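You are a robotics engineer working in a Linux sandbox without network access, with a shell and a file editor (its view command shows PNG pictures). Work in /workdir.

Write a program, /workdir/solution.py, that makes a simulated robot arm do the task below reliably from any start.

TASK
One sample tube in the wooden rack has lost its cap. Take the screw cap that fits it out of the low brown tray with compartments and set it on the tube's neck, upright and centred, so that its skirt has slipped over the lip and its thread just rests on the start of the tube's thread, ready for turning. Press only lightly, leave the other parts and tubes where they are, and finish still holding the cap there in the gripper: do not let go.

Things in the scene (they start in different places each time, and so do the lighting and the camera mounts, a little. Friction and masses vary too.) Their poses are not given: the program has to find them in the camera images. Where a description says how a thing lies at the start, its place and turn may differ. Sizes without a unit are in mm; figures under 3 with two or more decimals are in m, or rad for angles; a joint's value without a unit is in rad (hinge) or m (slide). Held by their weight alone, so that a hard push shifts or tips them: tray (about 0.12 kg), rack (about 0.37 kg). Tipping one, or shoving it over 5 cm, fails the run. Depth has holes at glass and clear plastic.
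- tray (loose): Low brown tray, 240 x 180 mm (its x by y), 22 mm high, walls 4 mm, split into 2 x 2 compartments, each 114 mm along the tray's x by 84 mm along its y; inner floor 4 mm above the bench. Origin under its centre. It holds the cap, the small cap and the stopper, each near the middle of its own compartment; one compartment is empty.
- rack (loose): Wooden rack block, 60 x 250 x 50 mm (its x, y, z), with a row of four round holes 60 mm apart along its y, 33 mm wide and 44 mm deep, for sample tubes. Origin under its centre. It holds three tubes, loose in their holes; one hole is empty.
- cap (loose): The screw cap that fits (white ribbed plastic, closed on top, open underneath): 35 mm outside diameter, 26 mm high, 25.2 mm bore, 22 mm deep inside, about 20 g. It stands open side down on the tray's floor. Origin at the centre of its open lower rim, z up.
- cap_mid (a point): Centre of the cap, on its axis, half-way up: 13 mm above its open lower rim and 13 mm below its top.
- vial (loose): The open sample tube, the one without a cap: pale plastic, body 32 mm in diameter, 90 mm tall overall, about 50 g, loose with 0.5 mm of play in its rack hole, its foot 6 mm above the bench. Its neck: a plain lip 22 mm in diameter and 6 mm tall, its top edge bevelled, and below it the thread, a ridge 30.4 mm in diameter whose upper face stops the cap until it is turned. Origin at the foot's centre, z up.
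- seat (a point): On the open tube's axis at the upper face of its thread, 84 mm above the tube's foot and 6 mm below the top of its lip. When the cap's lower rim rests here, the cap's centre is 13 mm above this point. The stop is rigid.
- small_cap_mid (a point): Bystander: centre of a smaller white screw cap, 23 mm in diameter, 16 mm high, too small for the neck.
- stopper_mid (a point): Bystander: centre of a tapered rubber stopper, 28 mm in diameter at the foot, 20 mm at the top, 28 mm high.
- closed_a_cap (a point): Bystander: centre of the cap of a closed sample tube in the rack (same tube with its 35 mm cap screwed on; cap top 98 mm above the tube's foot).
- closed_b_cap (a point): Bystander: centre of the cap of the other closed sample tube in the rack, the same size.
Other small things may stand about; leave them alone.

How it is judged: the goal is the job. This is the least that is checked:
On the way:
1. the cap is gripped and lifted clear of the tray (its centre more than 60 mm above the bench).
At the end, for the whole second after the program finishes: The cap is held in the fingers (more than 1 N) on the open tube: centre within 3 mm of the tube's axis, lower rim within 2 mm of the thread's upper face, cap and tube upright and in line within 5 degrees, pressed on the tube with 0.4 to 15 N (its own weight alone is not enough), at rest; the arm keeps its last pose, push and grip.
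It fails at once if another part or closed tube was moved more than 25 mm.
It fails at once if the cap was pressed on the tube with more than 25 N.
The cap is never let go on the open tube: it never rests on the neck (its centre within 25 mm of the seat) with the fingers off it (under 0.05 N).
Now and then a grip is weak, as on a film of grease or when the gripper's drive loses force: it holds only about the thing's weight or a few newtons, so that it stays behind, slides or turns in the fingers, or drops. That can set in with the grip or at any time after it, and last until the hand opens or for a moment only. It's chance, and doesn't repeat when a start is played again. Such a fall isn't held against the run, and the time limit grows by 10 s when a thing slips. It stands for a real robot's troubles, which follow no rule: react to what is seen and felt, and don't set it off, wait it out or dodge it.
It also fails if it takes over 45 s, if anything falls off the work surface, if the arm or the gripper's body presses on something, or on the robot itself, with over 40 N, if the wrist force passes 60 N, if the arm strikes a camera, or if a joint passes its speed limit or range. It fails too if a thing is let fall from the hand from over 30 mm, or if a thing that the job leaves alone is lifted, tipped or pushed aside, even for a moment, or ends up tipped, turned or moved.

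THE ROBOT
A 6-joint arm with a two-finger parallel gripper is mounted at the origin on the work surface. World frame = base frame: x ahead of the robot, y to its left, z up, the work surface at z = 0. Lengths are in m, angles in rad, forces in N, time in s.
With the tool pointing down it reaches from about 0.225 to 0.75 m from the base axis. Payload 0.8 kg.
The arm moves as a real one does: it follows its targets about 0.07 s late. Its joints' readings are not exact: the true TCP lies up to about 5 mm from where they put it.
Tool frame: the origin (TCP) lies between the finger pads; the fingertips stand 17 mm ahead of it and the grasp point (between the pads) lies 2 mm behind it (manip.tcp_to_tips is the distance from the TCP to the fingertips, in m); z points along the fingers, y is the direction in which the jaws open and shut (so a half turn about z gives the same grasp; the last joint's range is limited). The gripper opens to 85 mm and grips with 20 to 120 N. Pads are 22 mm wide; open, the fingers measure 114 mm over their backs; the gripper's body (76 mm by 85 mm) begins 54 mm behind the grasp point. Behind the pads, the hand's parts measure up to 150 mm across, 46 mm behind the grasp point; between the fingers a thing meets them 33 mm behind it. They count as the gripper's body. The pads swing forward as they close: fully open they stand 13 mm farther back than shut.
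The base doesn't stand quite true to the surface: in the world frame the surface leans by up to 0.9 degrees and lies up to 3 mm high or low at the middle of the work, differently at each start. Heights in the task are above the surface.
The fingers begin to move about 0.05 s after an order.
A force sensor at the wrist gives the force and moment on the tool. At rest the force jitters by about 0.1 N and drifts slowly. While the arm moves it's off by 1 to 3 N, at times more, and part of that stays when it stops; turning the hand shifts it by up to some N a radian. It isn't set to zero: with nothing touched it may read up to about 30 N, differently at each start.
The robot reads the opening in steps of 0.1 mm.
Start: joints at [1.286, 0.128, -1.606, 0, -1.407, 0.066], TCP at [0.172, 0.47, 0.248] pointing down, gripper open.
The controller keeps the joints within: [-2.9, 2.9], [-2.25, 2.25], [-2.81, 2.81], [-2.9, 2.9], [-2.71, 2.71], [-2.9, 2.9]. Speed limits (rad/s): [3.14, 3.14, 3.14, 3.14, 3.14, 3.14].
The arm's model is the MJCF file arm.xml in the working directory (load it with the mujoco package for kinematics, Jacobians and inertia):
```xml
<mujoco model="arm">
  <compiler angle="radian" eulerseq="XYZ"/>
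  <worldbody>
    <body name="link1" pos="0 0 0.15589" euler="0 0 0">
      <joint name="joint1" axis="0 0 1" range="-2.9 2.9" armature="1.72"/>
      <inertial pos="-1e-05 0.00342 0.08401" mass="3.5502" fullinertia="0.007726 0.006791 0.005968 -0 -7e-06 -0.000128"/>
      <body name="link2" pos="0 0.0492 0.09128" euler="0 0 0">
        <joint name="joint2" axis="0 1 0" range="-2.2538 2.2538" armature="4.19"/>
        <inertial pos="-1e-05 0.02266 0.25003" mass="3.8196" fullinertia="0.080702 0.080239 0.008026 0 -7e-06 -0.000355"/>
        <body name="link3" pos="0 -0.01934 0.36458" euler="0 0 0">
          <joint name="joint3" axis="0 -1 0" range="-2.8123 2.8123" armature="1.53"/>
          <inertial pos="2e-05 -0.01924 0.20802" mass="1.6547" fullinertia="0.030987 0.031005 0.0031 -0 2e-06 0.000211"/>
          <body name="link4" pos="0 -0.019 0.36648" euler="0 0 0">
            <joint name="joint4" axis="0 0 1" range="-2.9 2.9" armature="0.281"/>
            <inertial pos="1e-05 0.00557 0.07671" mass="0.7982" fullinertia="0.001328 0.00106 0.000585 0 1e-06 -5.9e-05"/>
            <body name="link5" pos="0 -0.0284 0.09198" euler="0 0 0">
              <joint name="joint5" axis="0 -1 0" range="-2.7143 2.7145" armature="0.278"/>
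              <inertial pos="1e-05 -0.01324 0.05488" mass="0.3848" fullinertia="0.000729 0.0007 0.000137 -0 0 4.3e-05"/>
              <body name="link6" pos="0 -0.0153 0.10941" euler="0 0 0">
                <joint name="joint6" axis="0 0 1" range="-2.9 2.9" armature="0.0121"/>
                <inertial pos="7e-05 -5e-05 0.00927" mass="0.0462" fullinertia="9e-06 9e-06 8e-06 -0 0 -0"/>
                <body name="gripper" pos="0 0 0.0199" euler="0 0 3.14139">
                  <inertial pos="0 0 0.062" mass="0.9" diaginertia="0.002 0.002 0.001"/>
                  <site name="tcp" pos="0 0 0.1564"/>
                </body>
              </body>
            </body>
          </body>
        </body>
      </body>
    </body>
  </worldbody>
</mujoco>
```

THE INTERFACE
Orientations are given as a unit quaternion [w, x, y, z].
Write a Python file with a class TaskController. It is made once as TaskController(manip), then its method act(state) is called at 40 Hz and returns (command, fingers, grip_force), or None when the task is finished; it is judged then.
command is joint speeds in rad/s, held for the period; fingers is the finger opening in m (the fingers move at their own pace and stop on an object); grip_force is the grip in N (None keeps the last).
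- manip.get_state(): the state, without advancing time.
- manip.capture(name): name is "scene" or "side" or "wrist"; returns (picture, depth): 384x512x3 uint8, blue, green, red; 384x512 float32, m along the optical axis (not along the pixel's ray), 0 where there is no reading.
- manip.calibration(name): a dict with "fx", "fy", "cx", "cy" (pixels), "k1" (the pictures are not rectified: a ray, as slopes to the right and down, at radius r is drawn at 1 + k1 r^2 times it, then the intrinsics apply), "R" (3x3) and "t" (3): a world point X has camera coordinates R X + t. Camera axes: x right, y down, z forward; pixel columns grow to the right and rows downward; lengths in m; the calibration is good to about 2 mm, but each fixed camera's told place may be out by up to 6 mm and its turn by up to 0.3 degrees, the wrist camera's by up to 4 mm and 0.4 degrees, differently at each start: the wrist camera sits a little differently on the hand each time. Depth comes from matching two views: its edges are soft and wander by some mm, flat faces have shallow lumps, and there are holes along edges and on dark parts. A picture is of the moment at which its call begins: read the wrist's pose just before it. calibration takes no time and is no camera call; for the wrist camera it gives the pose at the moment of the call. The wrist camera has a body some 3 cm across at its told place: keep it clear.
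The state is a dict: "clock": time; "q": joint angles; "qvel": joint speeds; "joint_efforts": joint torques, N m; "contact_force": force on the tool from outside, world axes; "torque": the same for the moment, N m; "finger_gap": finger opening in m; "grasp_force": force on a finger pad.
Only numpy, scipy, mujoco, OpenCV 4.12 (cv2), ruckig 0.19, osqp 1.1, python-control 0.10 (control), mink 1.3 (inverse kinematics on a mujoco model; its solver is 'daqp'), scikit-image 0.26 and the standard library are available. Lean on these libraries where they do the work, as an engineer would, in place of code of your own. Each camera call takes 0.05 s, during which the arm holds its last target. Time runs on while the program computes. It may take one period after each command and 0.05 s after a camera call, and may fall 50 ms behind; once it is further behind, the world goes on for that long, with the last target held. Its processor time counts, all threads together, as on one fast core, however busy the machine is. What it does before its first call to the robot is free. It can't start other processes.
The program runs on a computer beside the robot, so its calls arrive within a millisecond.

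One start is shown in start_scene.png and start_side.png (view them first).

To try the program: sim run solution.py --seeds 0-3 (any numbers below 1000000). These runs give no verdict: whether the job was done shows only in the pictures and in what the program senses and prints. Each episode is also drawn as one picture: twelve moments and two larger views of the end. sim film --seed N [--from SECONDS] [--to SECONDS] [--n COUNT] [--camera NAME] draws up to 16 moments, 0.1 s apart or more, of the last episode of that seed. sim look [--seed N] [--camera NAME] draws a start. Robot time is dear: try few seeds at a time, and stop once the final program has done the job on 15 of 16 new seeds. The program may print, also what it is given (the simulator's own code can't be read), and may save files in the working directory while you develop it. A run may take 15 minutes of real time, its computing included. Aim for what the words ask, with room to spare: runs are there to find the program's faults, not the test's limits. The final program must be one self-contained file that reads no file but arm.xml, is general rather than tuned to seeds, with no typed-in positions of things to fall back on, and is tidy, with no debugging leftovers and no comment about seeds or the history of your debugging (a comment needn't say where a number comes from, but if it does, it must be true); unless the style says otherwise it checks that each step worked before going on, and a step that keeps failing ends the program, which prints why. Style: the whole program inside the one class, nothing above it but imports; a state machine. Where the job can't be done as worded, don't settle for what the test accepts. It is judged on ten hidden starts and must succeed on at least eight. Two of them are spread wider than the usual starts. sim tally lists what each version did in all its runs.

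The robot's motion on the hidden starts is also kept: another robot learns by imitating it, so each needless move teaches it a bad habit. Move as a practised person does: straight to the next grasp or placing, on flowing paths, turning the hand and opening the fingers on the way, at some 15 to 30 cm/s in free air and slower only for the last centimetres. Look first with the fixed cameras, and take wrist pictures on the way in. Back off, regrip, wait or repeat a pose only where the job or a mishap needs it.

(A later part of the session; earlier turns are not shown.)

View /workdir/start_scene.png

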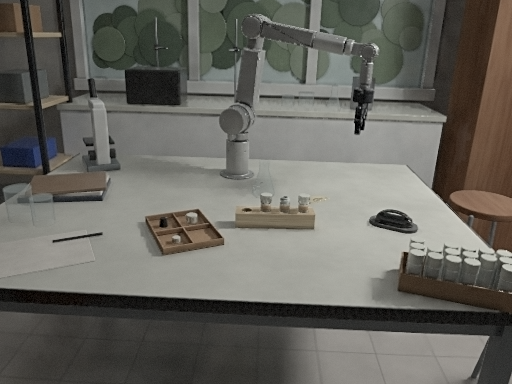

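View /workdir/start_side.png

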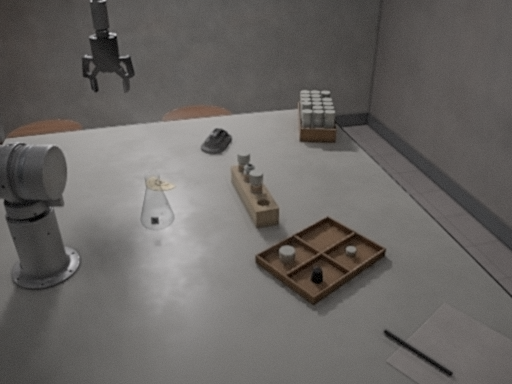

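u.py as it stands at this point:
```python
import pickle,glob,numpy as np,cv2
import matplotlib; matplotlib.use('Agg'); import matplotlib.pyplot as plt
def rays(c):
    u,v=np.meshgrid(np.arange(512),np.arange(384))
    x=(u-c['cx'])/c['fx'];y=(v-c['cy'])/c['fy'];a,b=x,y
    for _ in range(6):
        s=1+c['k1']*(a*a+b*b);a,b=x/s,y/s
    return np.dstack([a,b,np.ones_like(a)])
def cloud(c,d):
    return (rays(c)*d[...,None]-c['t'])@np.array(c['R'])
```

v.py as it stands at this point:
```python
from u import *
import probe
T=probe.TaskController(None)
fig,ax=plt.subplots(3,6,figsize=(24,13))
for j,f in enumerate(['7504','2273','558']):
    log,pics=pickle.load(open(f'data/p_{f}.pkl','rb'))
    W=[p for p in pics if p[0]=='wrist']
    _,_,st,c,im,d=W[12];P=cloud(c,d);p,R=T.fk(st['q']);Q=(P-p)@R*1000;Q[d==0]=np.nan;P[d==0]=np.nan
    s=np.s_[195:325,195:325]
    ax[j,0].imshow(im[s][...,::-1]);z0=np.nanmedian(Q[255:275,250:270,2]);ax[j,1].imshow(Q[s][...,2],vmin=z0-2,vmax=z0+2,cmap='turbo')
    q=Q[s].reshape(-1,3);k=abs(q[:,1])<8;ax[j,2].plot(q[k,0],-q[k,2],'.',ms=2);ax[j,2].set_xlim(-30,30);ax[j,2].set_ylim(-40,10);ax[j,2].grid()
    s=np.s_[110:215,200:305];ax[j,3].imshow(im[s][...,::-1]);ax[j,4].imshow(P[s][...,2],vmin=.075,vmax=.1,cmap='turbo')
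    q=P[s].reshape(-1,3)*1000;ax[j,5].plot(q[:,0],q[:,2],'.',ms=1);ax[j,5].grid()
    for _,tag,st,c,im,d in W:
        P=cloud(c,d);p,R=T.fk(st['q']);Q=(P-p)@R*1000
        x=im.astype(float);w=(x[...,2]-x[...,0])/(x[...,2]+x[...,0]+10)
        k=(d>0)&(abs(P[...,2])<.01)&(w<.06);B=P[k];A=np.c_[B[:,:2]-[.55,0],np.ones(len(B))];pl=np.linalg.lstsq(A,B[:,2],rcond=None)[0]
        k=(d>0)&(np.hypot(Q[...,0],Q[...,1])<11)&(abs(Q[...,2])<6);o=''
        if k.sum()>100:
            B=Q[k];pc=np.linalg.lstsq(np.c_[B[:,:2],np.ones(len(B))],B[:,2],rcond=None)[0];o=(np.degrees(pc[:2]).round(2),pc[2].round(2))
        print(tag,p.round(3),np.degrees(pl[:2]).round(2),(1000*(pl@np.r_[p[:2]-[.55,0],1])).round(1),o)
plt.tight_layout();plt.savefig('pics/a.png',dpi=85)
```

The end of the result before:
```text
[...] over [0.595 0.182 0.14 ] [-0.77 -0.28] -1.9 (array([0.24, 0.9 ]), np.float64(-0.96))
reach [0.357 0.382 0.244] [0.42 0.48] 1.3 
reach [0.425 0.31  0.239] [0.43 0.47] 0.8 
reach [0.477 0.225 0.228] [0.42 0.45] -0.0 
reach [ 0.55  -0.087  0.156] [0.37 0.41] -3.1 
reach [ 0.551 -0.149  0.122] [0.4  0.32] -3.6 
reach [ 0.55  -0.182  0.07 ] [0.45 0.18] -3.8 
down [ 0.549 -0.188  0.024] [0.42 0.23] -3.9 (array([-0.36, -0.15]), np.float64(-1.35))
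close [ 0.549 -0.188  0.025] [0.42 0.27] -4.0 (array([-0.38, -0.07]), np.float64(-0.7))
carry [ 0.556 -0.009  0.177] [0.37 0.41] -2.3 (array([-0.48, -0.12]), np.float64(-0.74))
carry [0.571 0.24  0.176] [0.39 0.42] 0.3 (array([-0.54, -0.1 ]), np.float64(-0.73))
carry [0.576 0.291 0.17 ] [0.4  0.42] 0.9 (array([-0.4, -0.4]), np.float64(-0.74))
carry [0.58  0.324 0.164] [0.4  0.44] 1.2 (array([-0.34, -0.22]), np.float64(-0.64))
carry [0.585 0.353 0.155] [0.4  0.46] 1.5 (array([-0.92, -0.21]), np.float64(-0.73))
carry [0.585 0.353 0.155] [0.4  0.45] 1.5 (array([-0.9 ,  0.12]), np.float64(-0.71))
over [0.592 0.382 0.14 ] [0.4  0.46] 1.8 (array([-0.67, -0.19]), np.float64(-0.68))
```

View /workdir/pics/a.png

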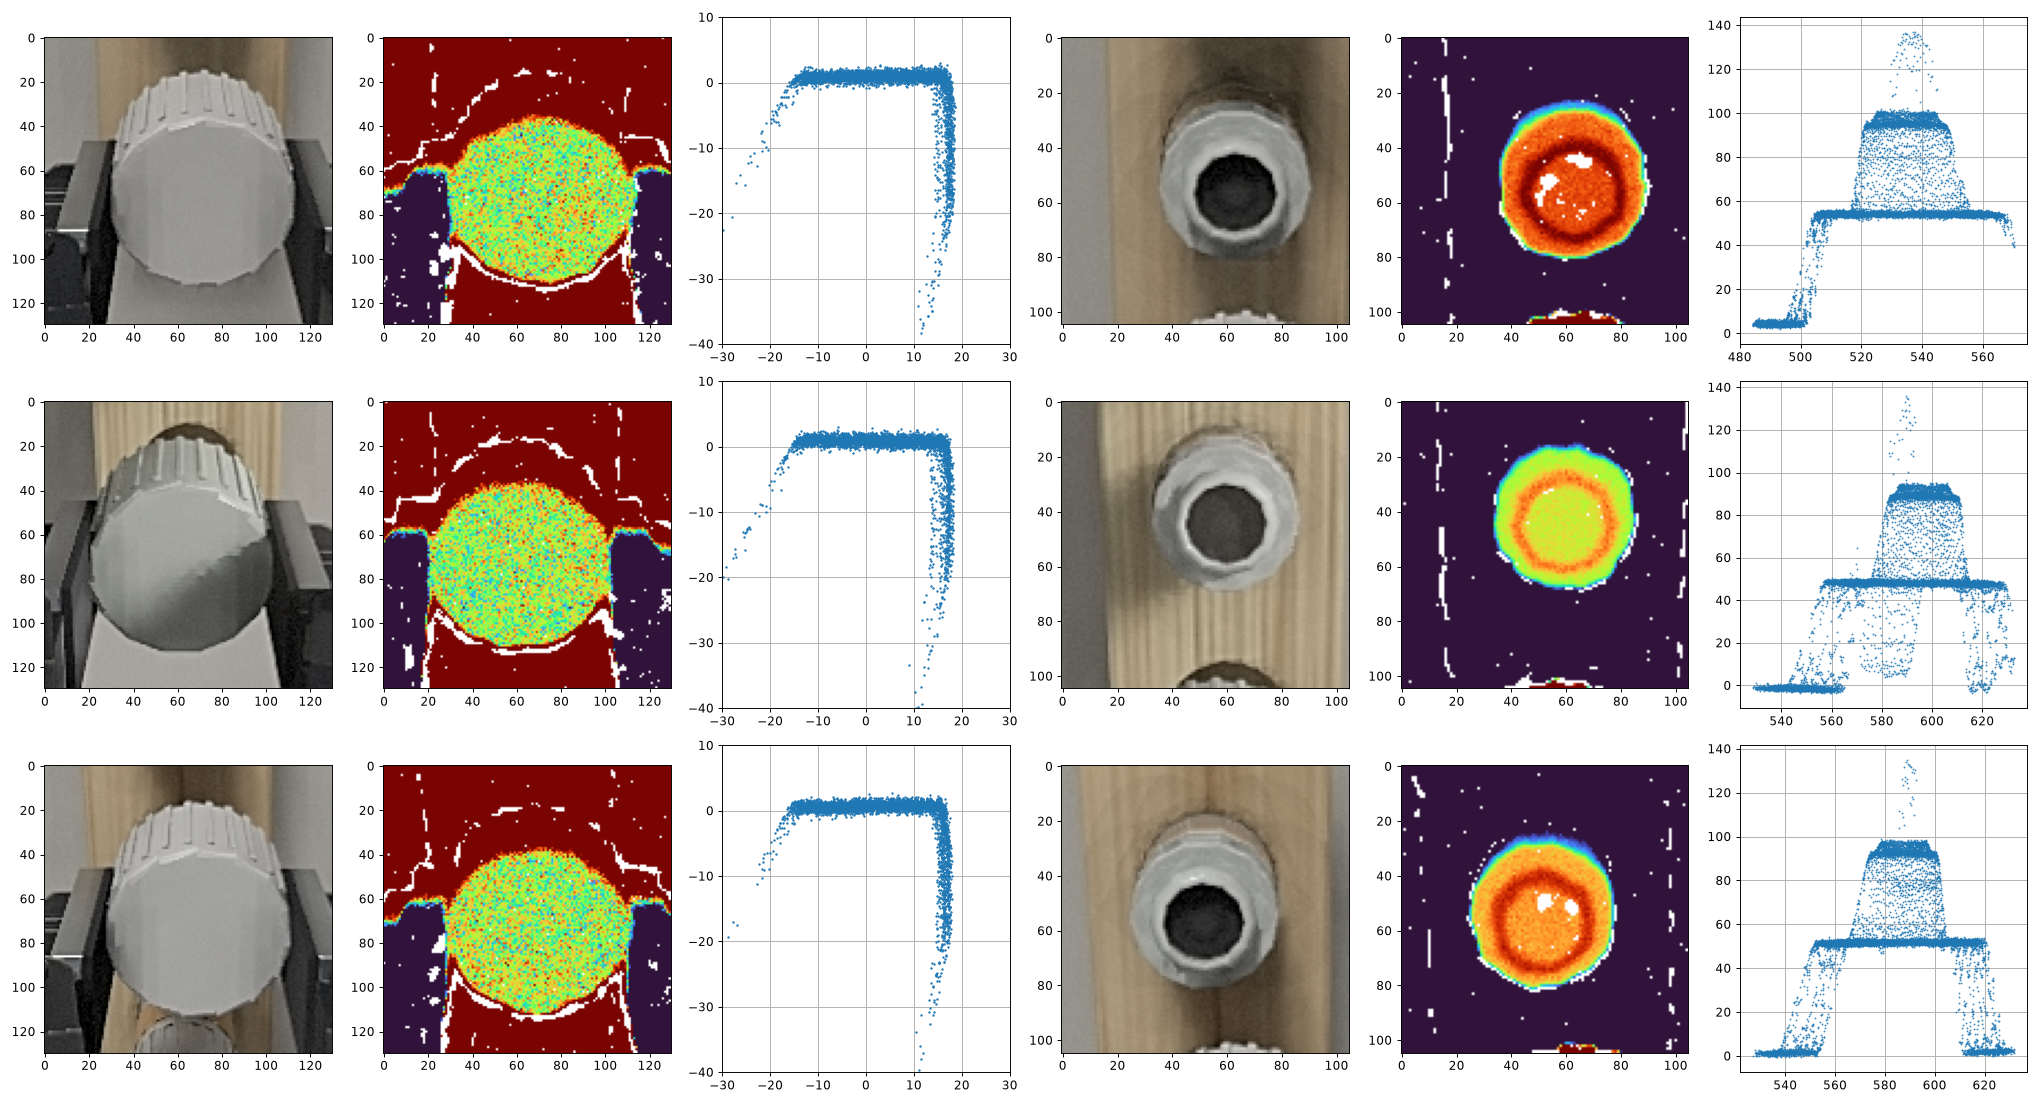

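```bash
cd /workdir; cat > solution.py <<'E'
from types import SimpleNamespace

import cv2
import mink
import mujoco
import numpy as np
import ruckig
from scipy import ndimage
from scipy.optimize import least_squares
from scipy.spatial import cKDTree
from scipy.spatial.transform import Rotation


class TaskController:
    """Takes the fitting cap from the tray and holds it, lightly pressed, on the open tube.

    States:      survey > reach > descend > grip > carry > align > seat > press > done
    On mishaps:  search (cap not seen, or lost), put_back > release (bad grip), failed

    A hand pose is (x, y, z, yaw, pitch): the TCP, the heading of the tool's x axis (the
    wrist camera's side) and the lean about the jaws' axis. The held cap and the tube's mouth
    are measured in one wrist picture, so the errors of camera mount and joints largely cancel.
    """

    DT = 0.025
    UP = np.array([0.0, 0.0, 1.0])

    CAP_RADIUS, CAP_HEIGHT = 0.0175, 0.026
    SEAT_HEIGHT, LIP_HEIGHT = 0.090, 0.006
    TRAY_SIZE, RACK_SIZE = np.array([0.24, 0.18]), np.array([0.06, 0.25])
    COMPARTMENTS = [(x, y) for x in (-0.059, 0.059) for y in (-0.044, 0.044)]
    HOLES = (-0.09, -0.03, 0.03, 0.09)
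    WOOD = 0.07                      # least red-over-blue excess of tray and rack

    OPEN, SHUT = 0.056, 0.024
    GRIP, FIRM_GRIP = 40.0, 100.0
    GRIP_DEPTH = 0.003               # TCP below the cap's top
    CRUISE, APPROACH, SLIP_ON, TOUCH = 0.28, 0.11, 0.012, 0.004
    PRESS = 3.5
    MAX_TRIES = 4

    def __init__(self, manip):
        cv2.setNumThreads(1)
        self.manip = manip
        model = mujoco.MjModel.from_xml_path("arm.xml")
        self.ordered, self.measured = mink.Configuration(model), mink.Configuration(model)
        self.task = mink.FrameTask("tcp", "site", position_cost=1.0, orientation_cost=0.3)
        self.limits = [mink.ConfigurationLimit(model, min_distance_from_limits=0.04),
                       mink.VelocityLimit(model, {f"joint{i}": 2.0 for i in range(1, 7)})]
        self.timer = ruckig.Ruckig(1, self.DT)
        self.progress, self.next_progress = ruckig.InputParameter(1), ruckig.OutputParameter(1)
        self.path = self.pose = None
        self.trim = np.zeros(3)
        self.fingers, self.grip = 0.085, self.GRIP
        self.rays, self.tries = {}, {}
        self.forces, self.grips = [], []
        self.state, self.entered = "survey", 0.0

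    def act(self, state):
        self._sense(state)
        getattr(self, "_state_" + self.state)()
        if self.state in ("done", "failed"):
            return None
        return self._joint_speeds(), self.fingers, self.grip

    def _sense(self, state):
        self.clock, self.gap = state["clock"], state["finger_gap"]
        self.forces.append(np.array(state["contact_force"]))
        self.grips.append(state["grasp_force"])
        self.tcp, axes = self._tool_frame(state["q"])
        if self.pose is None:
            self.ordered.update(np.array(state["q"]))
            self.pose = np.r_[self.tcp, self._heading(axes[:, 0]), 0.0]

    def _enter(self, state):
        self.state, self.entered = state, self.clock

    def _elapsed(self):
        return self.clock - self.entered

    def _fail(self, why):
        print(f"{self.clock:.1f} s: giving up: {why}")
        self._enter("failed")

    def _may_retry(self, why):
        self.tries[why] = self.tries.get(why, 0) + 1
        if self.tries[why] >= self.MAX_TRIES:
            self._fail(why)
            return False
        print(f"{self.clock:.1f} s: {why}; trying again")
        return True

    # ------------------------------------------------------------------ states

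    def _state_survey(self):
        """Find tray, cap, rack and open tube roughly, with the fixed cameras."""
        clouds = [self._bench_cloud(self._look(name)) for name in ("scene", "side", "scene")]
        self.scenery = np.vstack(clouds)
        tray = self._find_tray(self.scenery)
        self.seats = self._find_seats(self.scenery, np.vstack(clouds[::2]))
        if tray is None or not self.seats:
            self._may_retry("tray with cap not found" if tray is None else "rack with tubes not found")
            return
        self.cap_top, self.jaw_heading = tray
        self._start_reach()

    def _start_reach(self):
        grasp = self.cap_top - self.GRIP_DEPTH * self.UP
        # Depth misses glassware, so stay high until nearly over the cap.
        level = max(self.pose[2] - 0.04, self._clear_height(grasp) + 0.05, grasp[2] + 0.08)
        corners = [np.r_[grasp[:2], level], grasp]
        if self.pose[2] < level:
            corners.insert(0, np.r_[self.pose[:2], level])
        self._plan(corners, self._grasp_yaw(), rounding=0.14)
        self.fingers = self.OPEN
        self._enter("reach")

    def _state_reach(self):
        """Fly to the cap and correct the aim from a wrist picture on the way down."""
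        if self._remaining() > 0.06:
            return
        top = self._find_standing_cap(self._look("wrist"), self.cap_top)
        if top is not None and np.linalg.norm(top - self.cap_top) < 0.03:
            self.cap_top = top
            self._bend(np.r_[top - self.GRIP_DEPTH * self.UP, self.path[-1, 3:]], straight=0.015)
            self._enter("descend")
        elif self._may_retry("the cap is not where it was expected"):
            self._start_search()

    def _state_descend(self):
        if self.forces[-1][2] - np.median(self.forces[-20:], axis=0)[2] > 10.0:
            if self._may_retry("the fingers met something on the way down"):
                self._start_search()
        elif self.path is None and np.linalg.norm(self.tcp - self.pose[:3]) < 0.003:
            self._start_grip()

    def _start_grip(self):
        self.fingers, self.grip = self.SHUT, self.GRIP
        self._enter("grip")

    def _state_grip(self):
        if min(self.grips[-2:]) > self.GRIP / 2 and abs(self.gap - 2 * self.CAP_RADIUS) < 0.004:
            self.hold = SimpleNamespace(top=np.array([0, 0, -self.GRIP_DEPTH]), axis=-self.UP)
            self._start_carry()
        elif self._elapsed() > 0.6 and self._may_retry("no firm grip on the cap"):
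            self._start_search()

    def _start_carry(self):
        """Plan an arch that comes in camera first, so that the cap does not hide the mouth."""
        way = self.seats[0] - self.pose[:3]
        far = np.linalg.norm(way[:2]) > 0.08
        yaw = self.pose[3]
        if far and self.state == "grip":
            heading = yaw + self._wrap(self._heading(way) - yaw)
            yaw = np.clip(yaw, heading - 0.4, heading + 0.4)
        yaw = np.clip(yaw, *self._yaw_range(self.seats[0]))
        goal = self._pose_for_rim(self._above_lip(), yaw)[:3]
        level = max(goal[2] + 0.035, self._clear_height(goal) + 0.05)
        ahead = self._direction(yaw)
        corners = [np.r_[self.pose[:2], level], np.r_[goal[:2], level], goal]
        if not far or way[:2] @ ahead < 0.85 * np.linalg.norm(way[:2]):
            corners.insert(1, np.r_[goal[:2] - 0.07 * ahead, level])
        self._plan(corners, yaw, rounding=0.09, straight=0.004, end_speed=self.SLIP_ON)
        self.look_at = level - goal[2] + 0.02
        self._enter("carry")

    def _state_carry(self):
        """Carry the cap over; shortly before the tube, measure both in one wrist picture."""
        if not self._still_holding() or self._remaining() > self.look_at:
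            return
        view = self._look("wrist")
        if not self._measure_hold(view):
            return
        seat = self._find_seat(view)
        if seat is not None and np.linalg.norm(seat - self.seats[0]) < 0.025:
            self.seats[0] = seat
            self._bend(self._pose_for_rim(self._above_lip(), self.path[-1, 3]), straight=0.004)
            self._enter("align")
        elif self._may_retry("the open tube is not where it was expected"):
            self.seats = self.seats[1:] + self.seats[:1] if seat is None else [seat] + self.seats
            self._start_carry()

    def _state_align(self):
        if self._still_holding() and self.path is None:
            self.tare = np.mean(self.forces[-6:], axis=0)
            self.first_free = len(self.forces) - 3
            self._enter("seat")
            self._state_seat()

    def _state_seat(self):
        """Slip the skirt over the lip until the wrist feels a stop."""
        if not self._still_holding():
            return
        to_go = self._rim_height()
        if self._push(1) > 1.2 or to_go < -0.002:
            self.pose[2] = (self.pose[2] + self.tcp[2]) / 2
            self._enter("press")
            return
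        if to_go > 0.001:
            self.tare = np.mean(self.forces[self.first_free:-1][-16:], axis=0)
            self.trim[:2] += 0.1 * (self.pose[:2] - self.tcp[:2])
        self.pose[2] -= self.DT * np.interp(to_go, (0.0015, 0.004), (self.TOUCH, self.SLIP_ON))

    def _state_press(self):
        """Settle on a light push, then check the result with the wrist camera."""
        if not self._still_holding():
            return
        error = self.PRESS - self._push(2)
        sliding = self._rim_height() < -0.002
        if abs(error) > 0.7 and not sliding:
            self.pose[2] -= self.DT * np.clip(0.0003 * error, -self.SLIP_ON, self.TOUCH)
        steady = self._elapsed() > 0.3 and max(abs(error), abs(self.PRESS - self._push(8))) < 1.0
        if steady or sliding or self._elapsed() > 2.0:
            self._check_seating()

    def _check_seating(self):
        view = self._look("wrist")
        if not self._measure_hold(view):
            return
        axis = view.axes @ self.hold.axis
        miss = view.tcp + view.axes @ self.hold.top - self.CAP_HEIGHT * axis - self.seats[0]
        aside, tilt, push = np.linalg.norm(miss[:2]), np.degrees(np.arccos(axis[2])), self._push(4)
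        if abs(miss[2]) > 0.0015 or aside > 0.0025 or tilt > 3.5:
            if self._may_retry("the cap does not sit on the thread"):
                self._start_carry()
        elif 1.5 < push < 10.0 and self._elapsed() > 0.3:
            print(f"{self.clock:.1f} s: cap held on the tube: {1e3 * aside:.1f} mm off its axis, rim "
                  f"{1e3 * miss[2]:+.1f} mm from the thread, tilt {tilt:.1f} deg, push {push:.1f} N")
            self._enter("done")
        elif self.grip < self.FIRM_GRIP:
            print(f"{self.clock:.1f} s: the cap gives way in the fingers; gripping harder")
            self.grip = self.FIRM_GRIP
            self._enter("press")
        elif self._may_retry("the grip is too weak to press with"):
            self._start_put_back()

    def _still_holding(self):
        """Watch the grip, and begin the recovery if it has failed."""
        if self.gap < 2 * self.CAP_RADIUS - 0.007:
            if self._may_retry("the cap slipped out of the fingers"):
                self.cap_top = np.r_[self.tcp[:2], self.cap_top[2]]
                self._start_search()
            return False
        return True

    def _measure_hold(self, view):
        """Update the cap's pose in the hand, and begin a regrip if that pose is no use."""
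        hold = self._find_held_cap(view)
        if hold is not None:
            self.hold = hold
        elif self._may_retry("the cap sits badly in the fingers"):
            self._start_put_back()
        return hold is not None

    def _start_put_back(self):
        goal = self._pose_for_rim(self.cap_top - (self.CAP_HEIGHT - 0.001) * self.UP, self._grasp_yaw())
        level = max(self.pose[2], self._clear_height(goal) + 0.055)
        self._plan([np.r_[self.pose[:2], level], np.r_[goal[:2], level], goal[:3]], *goal[3:])
        self._enter("put_back")

    def _state_put_back(self):
        """Stand the cap where it came from: it must not be let go on the tube."""
        landed = self._remaining() < 0.02 and self.forces[-1][2] - np.median(self.forces[-20:], axis=0)[2] > 5.0
        if self._still_holding() and (landed or self.path is None):
            self._start_search()

    def _start_search(self):
        self.fingers = self.OPEN
        self._halt()
        self._enter("search")

    def _state_search(self):
        """Look for the loose cap below the hand, or else with the fixed cameras."""
        if self.path is not None or self._elapsed() < 0.45:
            return
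        top = self._find_standing_cap(self._look("wrist"), self.cap_top)
        if top is not None and np.linalg.norm(top[:2] - self.tcp[:2]) < 0.009:
            self.cap_top = top
            self._plan([top - self.GRIP_DEPTH * self.UP], self.pose[3])
            self._enter("descend")
            return
        if top is None:
            top = self._find_stray_cap()
        if top is not None:
            self.cap_top = top
            self._start_reach()
        elif self._may_retry("no upright cap in sight"):
            self._start_reach()

    # ------------------------------------------------------------------ hand geometry and forces

    @staticmethod
    def _heading(vector):
        return np.arctan2(vector[1], vector[0])

    @staticmethod
    def _direction(heading):
        return np.array([np.cos(heading), np.sin(heading)])

    @staticmethod
    def _wrap(angle):
        return (angle + np.pi) % (2 * np.pi) - np.pi

    @staticmethod
    def _axes(yaw, pitch):
        return Rotation.from_euler("ZYX", [yaw, pitch, np.pi]).as_matrix()

    def _tool_frame(self, q):
        self.measured.update(np.array(q))
        frame = self.measured.get_transform_frame_to_world("tcp", "site")
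        return frame.translation(), frame.rotation().as_matrix()

    def _yaw_range(self, place):
        """The hand's headings that the last joint allows at a place."""
        return self._heading(place) + np.array([-2.7, 2.7])

    def _grasp_yaw(self):
        """Jaws roughly along the compartment, with the least turning from here to the tube."""
        yaws = np.arange(*self._yaw_range(self.cap_top), 0.02)
        skew = abs(self._wrap(2 * (yaws - self.jaw_heading) - np.pi)) / 2
        onward = abs(self._wrap(yaws - self._heading(self.seats[0] - self.cap_top)))
        return yaws[np.argmin(abs(yaws - self.pose[3]) + onward + skew + 100 * (skew > 0.35))]

    def _above_lip(self):
        return self.seats[0] + (self.LIP_HEIGHT + 0.002) * self.UP

    def _pose_for_rim(self, place, yaw):
        """The hand pose that puts the held cap upright, the centre of its rim at a place."""
        pitch = np.arctan2(-self.hold.axis[0], -self.hold.axis[2])
        pitch = pitch if abs(pitch) > 0.03 else 0.0
        rim = self.hold.top - self.CAP_HEIGHT * self.hold.axis
        return np.r_[place - self._axes(yaw, pitch) @ rim, yaw, pitch]

    def _rim_height(self):
        """Height of the held cap's rim over the thread, unless it has slid in the fingers."""
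        rim = self.tcp + self._axes(*self.pose[3:]) @ (self.hold.top - self.CAP_HEIGHT * self.hold.axis)
        return rim[2] - self.seats[0][2]

    def _push(self, periods):
        return np.mean(self.forces[-periods:], axis=0)[2] - self.tare[2]

    def _clear_height(self, goal):
        """Height of the tallest thing surveyed under the straight way to a goal."""
        way, offsets = goal[:2] - self.pose[:2], self.scenery[:, :2] - self.pose[:2]
        along = np.clip(offsets @ way / (way @ way + 1e-9), 0, 1)
        heights = self.scenery[np.hypot(*(offsets - np.outer(along, way)).T) < 0.05, 2]
        return np.sort(heights)[-10] if len(heights) >= 10 else 0.0

    # ------------------------------------------------------------------ motion

    @staticmethod
    def _ease(share):
        share = np.clip(share, 0, 1)
        return share * share * (3 - 2 * share)

    @staticmethod
    def _arc_lengths(path):
        return np.r_[0, np.cumsum(np.linalg.norm(np.diff(path[:, :3], axis=0), axis=1) + 1e-9)]

    def _plan(self, corners, yaw, pitch=0.0, rounding=0.08, straight=0.02, end_speed=0.0):
        """Start along a line with rounded corners, whose last stretch is straight."""
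        points = [self.pose[:3]] + list(corners)
        legs = np.linalg.norm(np.diff(points, axis=0), axis=1) + 1e-9
        room = legs / 2
        room[0], room[-1] = legs[0] - 0.015, legs[-1] - straight
        cuts = np.clip(room, 0, rounding) / legs
        t = np.linspace(0, 1, 40)[:, None]
        curves = [b + (1 - t) ** 2 * cuts[i] * (a - b) + t ** 2 * cuts[i + 1] * (c - b)
                  for i, (a, b, c) in enumerate(zip(points, points[1:], points[2:]))]
        line = np.vstack([points[0], *curves, points[-1]])
        lengths, share = self._arc_lengths(line), np.linspace(0, 1, 800)
        places = [np.interp(share * lengths[-1], lengths, column) for column in line.T]
        turns = self.pose[3:] + np.outer(self._ease(share / 0.85), np.array([yaw, pitch]) - self.pose[3:])
        turn = np.linalg.norm(turns[-1] - turns[0]) + 1e-9
        self._follow(np.column_stack([*places, turns]), 0.0,
                     np.clip(0.9 * lengths[-1] / turn, 0.02, self.CRUISE), end_speed)

    def _bend(self, goal, straight):
        """Ease the rest of the path over to a corrected goal, and slow down for it."""
        path = np.vstack([self.pose, self.path[self.lengths > self.progress.current_position[0]]])
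        lengths = self._arc_lengths(path)
        path += np.outer(self._ease(lengths / (lengths[-1] - straight)), goal - path[-1])
        self._follow(path, min(self.progress.current_velocity[0], self.APPROACH), self.APPROACH,
                     self.progress.target_velocity[0])

    def _halt(self):
        """Brake along the present path."""
        if self.path is not None:
            speed = self.progress.current_velocity[0]
            stop = self.progress.current_position[0] + 0.1 * speed
            self.progress.target_position, self.progress.target_velocity = [min(stop, self.lengths[-1])], [0.0]
            self.progress.min_acceleration, self.progress.max_jerk = [-2.5], [60.0]

    def _follow(self, path, speed, top_speed, end_speed):
        self.path, self.lengths = path, self._arc_lengths(path)
        progress = self.progress
        progress.current_position, progress.current_velocity, progress.current_acceleration = [0.0], [speed], [0.0]
        progress.target_position, progress.target_velocity = [self.lengths[-1]], [end_speed]
        progress.max_velocity, progress.max_jerk = [top_speed], [6.0]
        progress.max_acceleration, progress.min_acceleration = [0.8], [-0.3]

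    def _remaining(self):
        return 0.0 if self.path is None else self.lengths[-1] - self.progress.current_position[0]

    def _joint_speeds(self):
        """Advance along the path, if there is one, and steer the joints' targets to the pose."""
        if self.path is not None:
            result = self.timer.update(self.progress, self.next_progress)
            self.next_progress.pass_to_input(self.progress)
            done = self.progress.current_position[0]
            self.pose = np.array([np.interp(done, self.lengths, column) for column in self.path.T])
            self.trim *= 0.9
            if result != ruckig.Result.Working:
                self.path = None
        self.task.set_target(mink.SE3.from_rotation_and_translation(
            mink.SO3.from_matrix(self._axes(*self.pose[3:])), self.pose[:3] + self.trim))
        speeds = mink.solve_ik(self.ordered, [self.task], self.DT, "daqp", damping=1e-4, limits=self.limits)
        self.ordered.integrate_inplace(speeds, self.DT)
        return speeds

    # ------------------------------------------------------------------ cameras

    def _look(self, name):
        """Take a picture: colours, a world point for each pixel, and the hand's pose."""
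        tcp, axes = self._tool_frame(self.manip.get_state()["q"])
        lens = self.manip.calibration(name)
        picture, depth = self.manip.capture(name)
        if name not in self.rays:
            rows, columns = np.indices(depth.shape, dtype=np.float32)
            x, y = (columns - lens["cx"]) / lens["fx"], (rows - lens["cy"]) / lens["fy"]
            stretch = 1.0
            for _ in range(4):
                stretch = 1 + lens["k1"] * (x * x + y * y) / stretch ** 2
            self.rays[name] = np.dstack([x / stretch, y / stretch, np.ones_like(x)]).astype(np.float32)
        points = cv2.transform(self.rays[name] * depth[..., None], np.c_[lens["R"].T, -lens["R"].T @ lens["t"]])
        blue, green, red = cv2.split(picture.astype(np.float32))
        view = SimpleNamespace(lens=lens, tcp=tcp, axes=axes, points=points, valid=depth > 0,
                               grey=(blue + green + red) / 3, warmth=(red - blue) / (red + blue + 10))
        self._refer_to_bench(view)
        return view

    @staticmethod
    def _refer_to_bench(view):
        """Add each pixel's height over the bench; scale colours by the bench's own."""
        points, grey, warmth, valid = (a[::5, ::5] for a in (view.points, view.grey, view.warmth, view.valid))
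        x, y, z = points.transpose(2, 0, 1)
        bench = valid & (abs(z) < 0.03) & (x > 0.1) & (np.hypot(x, y) < 0.9)
        plane = np.zeros(3)
        if bench.sum() > 50:
            bench &= warmth < np.percentile(warmth[bench], 10) + 0.06
            view.grey = view.grey / np.median(grey[bench])
            view.warmth = view.warmth - np.median(warmth[bench])
            terms, z = np.c_[x[bench], y[bench], np.ones(bench.sum())], z[bench]
            plane[2] = np.median(z)
            for tolerance in (0.015, 0.008, 0.004):
                near = abs(terms @ plane - z) < tolerance
                plane = np.linalg.lstsq(terms[near], z[near], rcond=None)[0]
        view.height = cv2.transform(view.points, np.array([[-plane[0], -plane[1], 1.0, -plane[2]]]))

    @staticmethod
    def _grey_at(view, points):
        """The picture's brightness where world points are drawn."""
        lens = view.lens
        x, y, z = np.moveaxis(points @ lens["R"].T + lens["t"], -1, 0)
        scale = (1 + lens["k1"] * (x * x + y * y) / (z * z)) / z
        return ndimage.map_coordinates(view.grey, [lens["fy"] * y * scale + lens["cy"],
                                                   lens["fx"] * x * scale + lens["cx"]], order=1, mode="nearest")

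    @staticmethod
    def _blobs(mask, least):
        """Pixel indices of each connected patch of a mask with at least so many pixels."""
        mask = cv2.morphologyEx(mask.astype(np.uint8), cv2.MORPH_OPEN, np.ones((3, 3), np.uint8))
        labels, _ = ndimage.label(mask)
        return [pixels for pixels in ndimage.value_indices(labels, ignore_value=0).values()
                if len(pixels[0]) >= least]

    # ------------------------------------------------------------------ fixed cameras

    @staticmethod
    def _bench_cloud(view):
        """Rows of (x, y, height, warmth, brightness) for what stands within the arm's reach."""
        x, y = view.points[..., 0], view.points[..., 1]
        keep = view.valid & (x > 0.1) & (np.hypot(x, y) < 0.95) & (view.height > -0.02) & (view.height < 0.2)
        return np.column_stack([a[keep] for a in (x, y, view.height, view.warmth, view.grey)])

    @staticmethod
    def _match_rectangle(places, size):
        """Score (at most 1), heading and centre of the free-standing rectangle that fits best."""
        if len(places) < 50:
            return 0.0, 0.0, np.zeros(2)
        cell, corner = 0.006, places.min(axis=0) - 0.05
        cells = np.round((places - corner) / cell).astype(int)
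        grid = np.zeros(cells.max(axis=0) + 9, np.float32)
        grid[tuple(cells.T)] = 1
        grid = cv2.morphologyEx(grid, cv2.MORPH_CLOSE, np.ones((3, 3), np.uint8))
        x, y = np.mgrid[-33:34, -33:34] * cell

        def match(heading):
            cos, sin = np.cos(heading), np.sin(heading)
            outside = np.maximum(abs(x * cos + y * sin) - size[0] / 2, abs(y * cos - x * sin) - size[1] / 2)
            body = np.clip(0.5 - outside / cell, 0, 1)
            margin = (1 - body) * (outside < 0.024)
            scores = cv2.filter2D(grid, -1, body / body.sum() - margin / margin.sum(), borderType=cv2.BORDER_CONSTANT)
            return scores.max(), heading, corner + cell * np.array(np.unravel_index(scores.argmax(), scores.shape))

        rough = max(map(match, np.radians(np.arange(-90, 90, 10))))[1]
        return max(map(match, rough + np.radians(np.arange(-6, 7, 2))))

    def _pale_and_low(self, cloud):
        return cloud[(cloud[:, 3] < self.WOOD) & (cloud[:, 4] > 0.6) & (abs(cloud[:, 2] - 0.026) < 0.014), :3]

    def _find_tray(self, cloud):
        """The top of the largest pale part in the tray, and the tray's heading."""
        # Colour bleeds, so outlines look a little larger than they are.
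        score, heading, centre = self._match_rectangle(
            cloud[(cloud[:, 3] > self.WOOD) & (cloud[:, 2] < 0.03), :2], self.TRAY_SIZE + 0.016)
        pale = self._pale_and_low(cloud)[:, :2]
        local = (pale - centre) @ np.c_[self._direction(heading), self._direction(heading + np.pi / 2)]
        cap = max((pale[(abs(local - middle) < (0.042, 0.03)).all(axis=1)] for middle in self.COMPARTMENTS), key=len)
        if score < 0.4 or len(cap) < 20:
            return None
        return np.r_[np.median(cap, axis=0), 0.004 + self.CAP_HEIGHT], heading

    def _find_seats(self, cloud, front_cloud):
        """Rough seats of the rack's tubes, the likeliest first: the open tube stands out least."""
        score, heading, centre = self._match_rectangle(
            cloud[(cloud[:, 3] > self.WOOD) & (abs(cloud[:, 2] - 0.052) < 0.022), :2], self.RACK_SIZE + 0.008)
        holes = centre + np.outer(self.HOLES, self._direction(heading + np.pi / 2))
        tops = front_cloud[abs(front_cloud[:, 2] - 0.095) < 0.025]
        bulk = np.array([np.sum(tops[np.linalg.norm(tops[:, :2] - hole, axis=1) < 0.03, 2] - 0.07) for hole in holes])
        if score < 0.4 or np.count_nonzero(bulk) < 2:
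            return []
        return [np.r_[holes[i], self.SEAT_HEIGHT] for i in np.roll(np.argsort(bulk), -1)]

    def _find_stray_cap(self):
        """The top of a pale, low thing that was not there at the survey."""
        cloud = np.vstack([self._bench_cloud(self._look(name)) for name in ("scene", "side")])
        pale = self._pale_and_low(cloud)
        fresh = pale[cKDTree(self._pale_and_low(self.scenery)).query(pale)[0] > 0.01]
        if len(fresh) == 0:
            return None
        cap = fresh[max(cKDTree(fresh).query_ball_point(fresh, 0.022), key=len)]
        return np.r_[np.median(cap[:, :2], axis=0), self.CAP_HEIGHT] if len(cap) >= 30 else None

    # ------------------------------------------------------------------ wrist camera

    def _fit_circle(self, view, centre, normal, radius, reach, dark_inside=False):
        """Refine a circle's centre and radius in its plane, from edges within reach of it."""
        first = np.cross(normal, [0.0, 1.0, 0.0])
        first /= np.linalg.norm(first)
        plane = np.array([first, np.cross(normal, first)])
        spokes = self._direction(np.linspace(0, 2 * np.pi, 72, endpoint=False)).T
        radii = radius + np.linspace(-reach, reach, 49)
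        profiles = self._grey_at(view, centre + (spokes @ plane)[:, None] * radii[:, None])
        slopes = ndimage.gaussian_filter1d(profiles, 2.0, axis=1, order=1, mode="nearest")
        slopes = np.maximum(slopes, 0) if dark_inside else abs(slopes)
        edges, strength = spokes * radii[slopes.argmax(axis=1), None], slopes.max(axis=1)
        weights = np.minimum(strength / (np.median(strength) + 1e-9), 1.0)
        fit = least_squares(lambda c: weights * (np.linalg.norm(1e3 * edges - c[:2], axis=1) - c[2]),
                            [0.0, 0.0, 1e3 * radius], loss="cauchy", f_scale=0.3).x / 1e3
        return centre + fit[:2] @ plane, fit[2]

    def _fit_cap_top(self, view, points):
        """Centre and normal of the cap's flat top among some points, or None if there is none."""
        if len(points) < 150:
            return None
        a, b, c = points[np.random.default_rng(0).integers(len(points), size=(3, 80))]
        normals = np.cross(b - a, c - a)
        normals /= np.linalg.norm(normals, axis=1, keepdims=True) + 1e-12
        on_plane = abs(points @ normals.T - np.sum(a * normals, axis=1)) < 0.0012
        face = points[on_plane[:, np.argmax(on_plane.sum(axis=0) * (abs(normals[:, 2]) > 0.7))]]
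        for _ in range(2):
            centre = face.mean(axis=0)
            inner = face[np.linalg.norm(face - centre, axis=1) < 0.012]
            if len(inner) < max(50, 0.3 * len(face)):
                return None
            normal = np.linalg.eigh(np.cov(inner.T))[1][:, 0]
            normal *= np.sign(normal[2])
            face = points[abs((points - inner.mean(axis=0)) @ normal) < 0.0015]
        radii = 2 * np.sqrt(np.linalg.eigvalsh(np.cov(face.T))[1:])
        if radii[0] < 0.0135 or radii[1] > 0.02:
            return None
        centre = face.mean(axis=0)
        centre = centre - normal * ((centre - inner.mean(axis=0)) @ normal)
        sharp, radius = self._fit_circle(view, centre, normal, self.CAP_RADIUS - 0.0005, 0.0025)
        return (sharp if abs(radius - self.CAP_RADIUS) < 0.0012 else centre), normal

    def _find_standing_cap(self, view, near):
        """The top centre of the upright loose cap nearest to a place."""
        mask = view.valid & (view.warmth < self.WOOD) & (view.grey > 0.45) & (abs(view.height - 0.053) < 0.031)
        fits = [self._fit_cap_top(view, view.points[pixels]) for pixels in self._blobs(mask, 150)]
        tops = [fit[0] for fit in fits if fit is not None]
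        return min(tops, key=lambda top: np.linalg.norm(top - near), default=None)

    def _find_held_cap(self, view):
        """Top centre and axis of the cap between the pads, in the tool frame."""
        x, y, z = cv2.split(cv2.transform(view.points, np.c_[view.axes.T, -view.axes.T @ view.tcp]))
        mask = view.valid & (abs(x) < 0.03) & (abs(y) < 0.022) & (abs(z) < 0.02) & (view.grey > 0.3)
        fit = self._fit_cap_top(view, view.points[mask])
        if fit is None:
            return None
        return SimpleNamespace(top=view.axes.T @ (fit[0] - view.tcp), axis=view.axes.T @ fit[1])

    def _find_seat(self, view):
        """The seat of the open tube: a dark mouth in a lip that stands over the thread's face."""
        for pixels in self._blobs(view.valid & (abs(view.height - self.SEAT_HEIGHT - 0.002) < 0.007), 300):
            points = view.points[pixels]
            centre, size, _ = cv2.minAreaRect(1e3 * points[:, :2])
            if min(size) < 22 or max(size) > 38:
                continue
            lip = np.r_[np.array(centre) / 1e3, 0.0]
            for reach in (0.005, 0.002):
                ring = points[abs(np.linalg.norm(points[:, :2] - lip[:2], axis=1) - 0.013) < 0.001, 2]
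                lip[2] = np.median(ring if len(ring) else points[:, 2]) + self.LIP_HEIGHT
                lip, radius = self._fit_circle(view, lip, self.UP, 0.008, reach, dark_inside=True)
            around = np.c_[self._direction(np.arange(24) * np.pi / 12).T, np.zeros(24)]
            inside, outside = (self._grey_at(view, lip + around * (radius + step)) for step in (-0.0015, 0.0012))
            if 0.006 < radius < 0.0105 and np.mean(inside < 0.8 * outside) > 0.7:
                return lip - self.LIP_HEIGHT * self.UP
        return None
E
cat > off.py <<'E'
from u import *
import solution,time
class M:
    def get_state(s): return s.st
    def calibration(s,n): return s.d[n][0]
    def capture(s,n):
        r=s.d[n][1:]
        if n+'2' in s.d: s.d[n]=s.d[n+'2']
        return r
def mk():
    m=M();return m,solution.TaskController(m)
np.set_printoptions(suppress=True,precision=2,linewidth=200)
if __name__=='__main__':
  for f in sorted(glob.glob('data/s?.pkl')):
    m,T=mk();m.d=pickle.load(open(f,'rb'));m.st=m.d['st'];t=time.process_time();T.act(m.st)
    print(T.state,T.cap_top*1e3,np.degrees(T.jaw_heading).round(),T.seats[0]*1e3,T.path[-1],time.process_time()-t)
  for f in ['7504','2273','558']:
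    log,pics=pickle.load(open(f'data/p_{f}.pkl','rb'));m,T=mk()
    for n,tag,st,c,im,d in pics:
        if n!='wrist':continue
        m.st=st;m.d={n:(c,im,d)};t0=time.process_time();v=T._look(n);t1=time.process_time()
        a=T._find_standing_cap(v,v.tcp);t2=time.process_time();h=T._find_held_cap(v);s=T._find_seat(v);t3=time.process_time()
        print(tag,'cap',None if a is None else a*1e3,'held',h and (h.top*1e3,np.degrees(h.axis[:2])),'seat',None if s is None else s*1e3,np.diff([t0,t1,t2,t3])*1e3//1)
E
OMP_NUM_THREADS=1 python3 off.py
```

```text
reach [ 465.87 -131.59   30.  ] -22.0 [534.25 300.29  90.  ] [ 0.47 -0.13  0.03  1.22  0.  ] 0.12520183399999996
reach [ 590.02 -198.73   30.  ] 12.0 [597.5  181.47  90.  ] [ 0.59 -0.2   0.03  1.56  0.  ] 0.11857564799999998
reach [ 549.59 -182.76   30.  ] 6.0 [592.02 382.09  90.  ] [ 0.55 -0.18  0.03  1.5   0.  ] 0.12699304700000003
reach [ 492.05 -146.4    30.  ] 22.0 [473.35 341.    90.  ] [ 0.49 -0.15  0.03  1.61  0.  ] 0.116291425
reach [ 604.21 -135.58   30.  ] -8.0 [581.36 346.11  90.  ] [ 0.6  -0.14  0.03  1.44  0.  ] 0.10823374499999994
reach [ 525.92 -140.61   30.  ] -12.0 [513.71 303.58  90.  ] [ 0.53 -0.14  0.03  1.36  0.  ] 0.10814456499999991
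reach [ 588.9  -205.12   30.  ] 10.0 [553.33 317.59  90.  ] [ 0.59 -0.21  0.03  1.64  0.  ] 0.10629048299999999
reach cap None held None seat None [4. 1. 1.]
reach cap None held None seat None [3. 3. 2.]
reach cap None held None seat [533.47 295.67  93.84] [ 3.  2. 10.]
reach cap [ 465.06 -138.76   30.8 ] held None seat None [3. 5. 1.]
reach cap [ 465.23 -138.34   30.95] held None seat None [3. 6. 3.]
reach cap [ 465.62 -138.14   31.13] held None seat None [4. 6. 2.]
down cap [ 465.97 -138.05   31.22] held (array([ 1.19,  1.  , -1.67]), array([-0.24,  0.47])) seat None [2. 7. 9.]
close cap [ 466.73 -138.56   31.23] held (array([ 0.88,  1.52, -0.96]), array([-0.44,  0.79])) seat None [3. 7. 9.]
carry cap None held (array([ 0.74,  1.74, -0.97]), array([-0.43,  0.59])) seat None [3. 1. 8.]
carry cap None held (array([ 1.52,  1.89, -0.96]), array([-0.3 ,  0.48])) seat None [3. 1. 7.]
carry cap None held (array([ 1.51,  1.89, -1.02]), array([-0.37,  0.25])) seat [534.96 296.44  94.2 ] [ 3.  1. 13.]
carry cap None held (array([ 1.54,  1.87, -0.94]), array([-0.35,  0.58])) seat [534.93 296.43  94.48] [ 3.  1. 14.]
carry cap None held (array([ 1.43,  1.92, -0.93]), array([-0.54,  0.46])) seat [534.9  296.6   94.52] [ 3.  2. 13.]
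carry cap None held (array([ 1.32,  1.9 , -0.94]), array([-0.34,  0.47])) seat [534.9  296.6   94.51] [ 3.  1. 14.]
over cap None held (array([ 1.5 ,  1.88, -0.96]), array([-0.23,  0.46])) seat None [3. 2. 7.]
reach cap None held None seat None [9. 1. 2.]
reach cap None held None seat [597.8  187.85  88.33] [4. 4. 9.]
reach cap None held None seat [598.   187.53  88.06] [4. 3. 8.]
reach cap [ 585.37 -198.74   29.06] held None seat None [3. 6. 2.]
reach cap [ 585.28 -198.6    28.89] held None seat None [3. 6. 1.]
reach cap [ 585.32 -198.18   28.92] held None seat None [3. 7. 3.]
down cap [ 585.34 -197.96   29.05] held (array([ 0.62,  0.61, -1.4 ]), array([0.18, 0.72])) seat None [3. 7. 9.]
close cap [ 583.03 -198.69   29.17] held (array([ 0.47, -2.05, -0.97]), array([-0.06,  0.58])) seat None [3. 7. 8.]
carry cap None held (array([ 0.55, -2.04, -1.  ]), array([0.05, 0.54])) seat None [2. 1. 7.]
carry cap None held (array([ 0.63, -1.95, -0.98]), array([0.31, 0.56])) seat None [3. 1. 8.]
carry cap None held (array([ 0.61, -1.97, -0.99]), array([0.21, 0.5 ])) seat [596.83 188.97  87.93] [ 3.  1. 13.]
carry cap None held (array([ 0.63, -1.94, -0.95]), array([0.36, 0.76])) seat [596.79 188.94  88.17] [ 3.  1. 13.]
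carry cap None held (array([ 0.63, -1.92, -0.95]), array([0.36, 0.61])) seat [596.78 188.96  88.12] [ 3.  2. 12.]
carry cap None held (array([ 0.6 , -1.91, -0.95]), array([0.37, 0.96])) seat [596.79 189.    88.31] [ 3.  2. 14.]
over cap None held (array([ 0.61, -1.9 , -0.97]), array([0.2 , 0.96])) seat None [4. 3. 9.]
reach cap None held None seat None [5. 2. 2.]
reach cap None held None seat [588.81 382.32  92.74] [3. 2. 7.]
reach cap None held None seat None [3. 1. 2.]
reach cap [ 549.08 -187.88   26.1 ] held None seat None [3. 6. 2.]
reach cap [ 549.07 -187.78   25.96] held None seat None [3. 6. 1.]
reach cap [ 549.22 -187.27   25.89] held None seat None [2. 6. 2.]
down cap [ 549.04 -186.8    25.83] held (array([ 0.81,  0.45, -1.36]), array([-0.44, -0.28])) seat None [3. 7. 9.]
close cap [ 550.02 -187.39   25.88] held (array([ 0.26,  1.02, -0.7 ]), array([-0.43, -0.17])) seat None [2. 6. 8.]
carry cap None held (array([ 1.  ,  1.02, -0.76]), array([-0.43, -0.19])) seat None [3. 1. 7.]
carry cap None held (array([ 0.91,  1.03, -0.75]), array([-0.56, -0.23])) seat None [2. 1. 7.]
carry cap None held (array([ 0.84,  0.95, -0.75]), array([-0.46, -0.5 ])) seat [587.9  384.79  91.68] [ 3.  1. 14.]
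carry cap None held (array([ 0.74,  0.9 , -0.66]), array([-0.38, -0.4 ])) seat [587.61 384.47  91.83] [ 3.  1. 12.]
carry cap None held (array([ 0.62,  0.99, -0.74]), array([-0.76, -0.27])) seat [587.34 384.25  91.86] [ 3.  2. 14.]
carry cap None held (array([ 0.67,  1.01, -0.72]), array([-0.89,  0.05])) seat [587.35 384.27  91.94] [ 3.  2. 12.]
over cap None held (array([ 0.54,  0.93, -0.69]), array([-0.67, -0.35])) seat None [3. 2. 7.]
```

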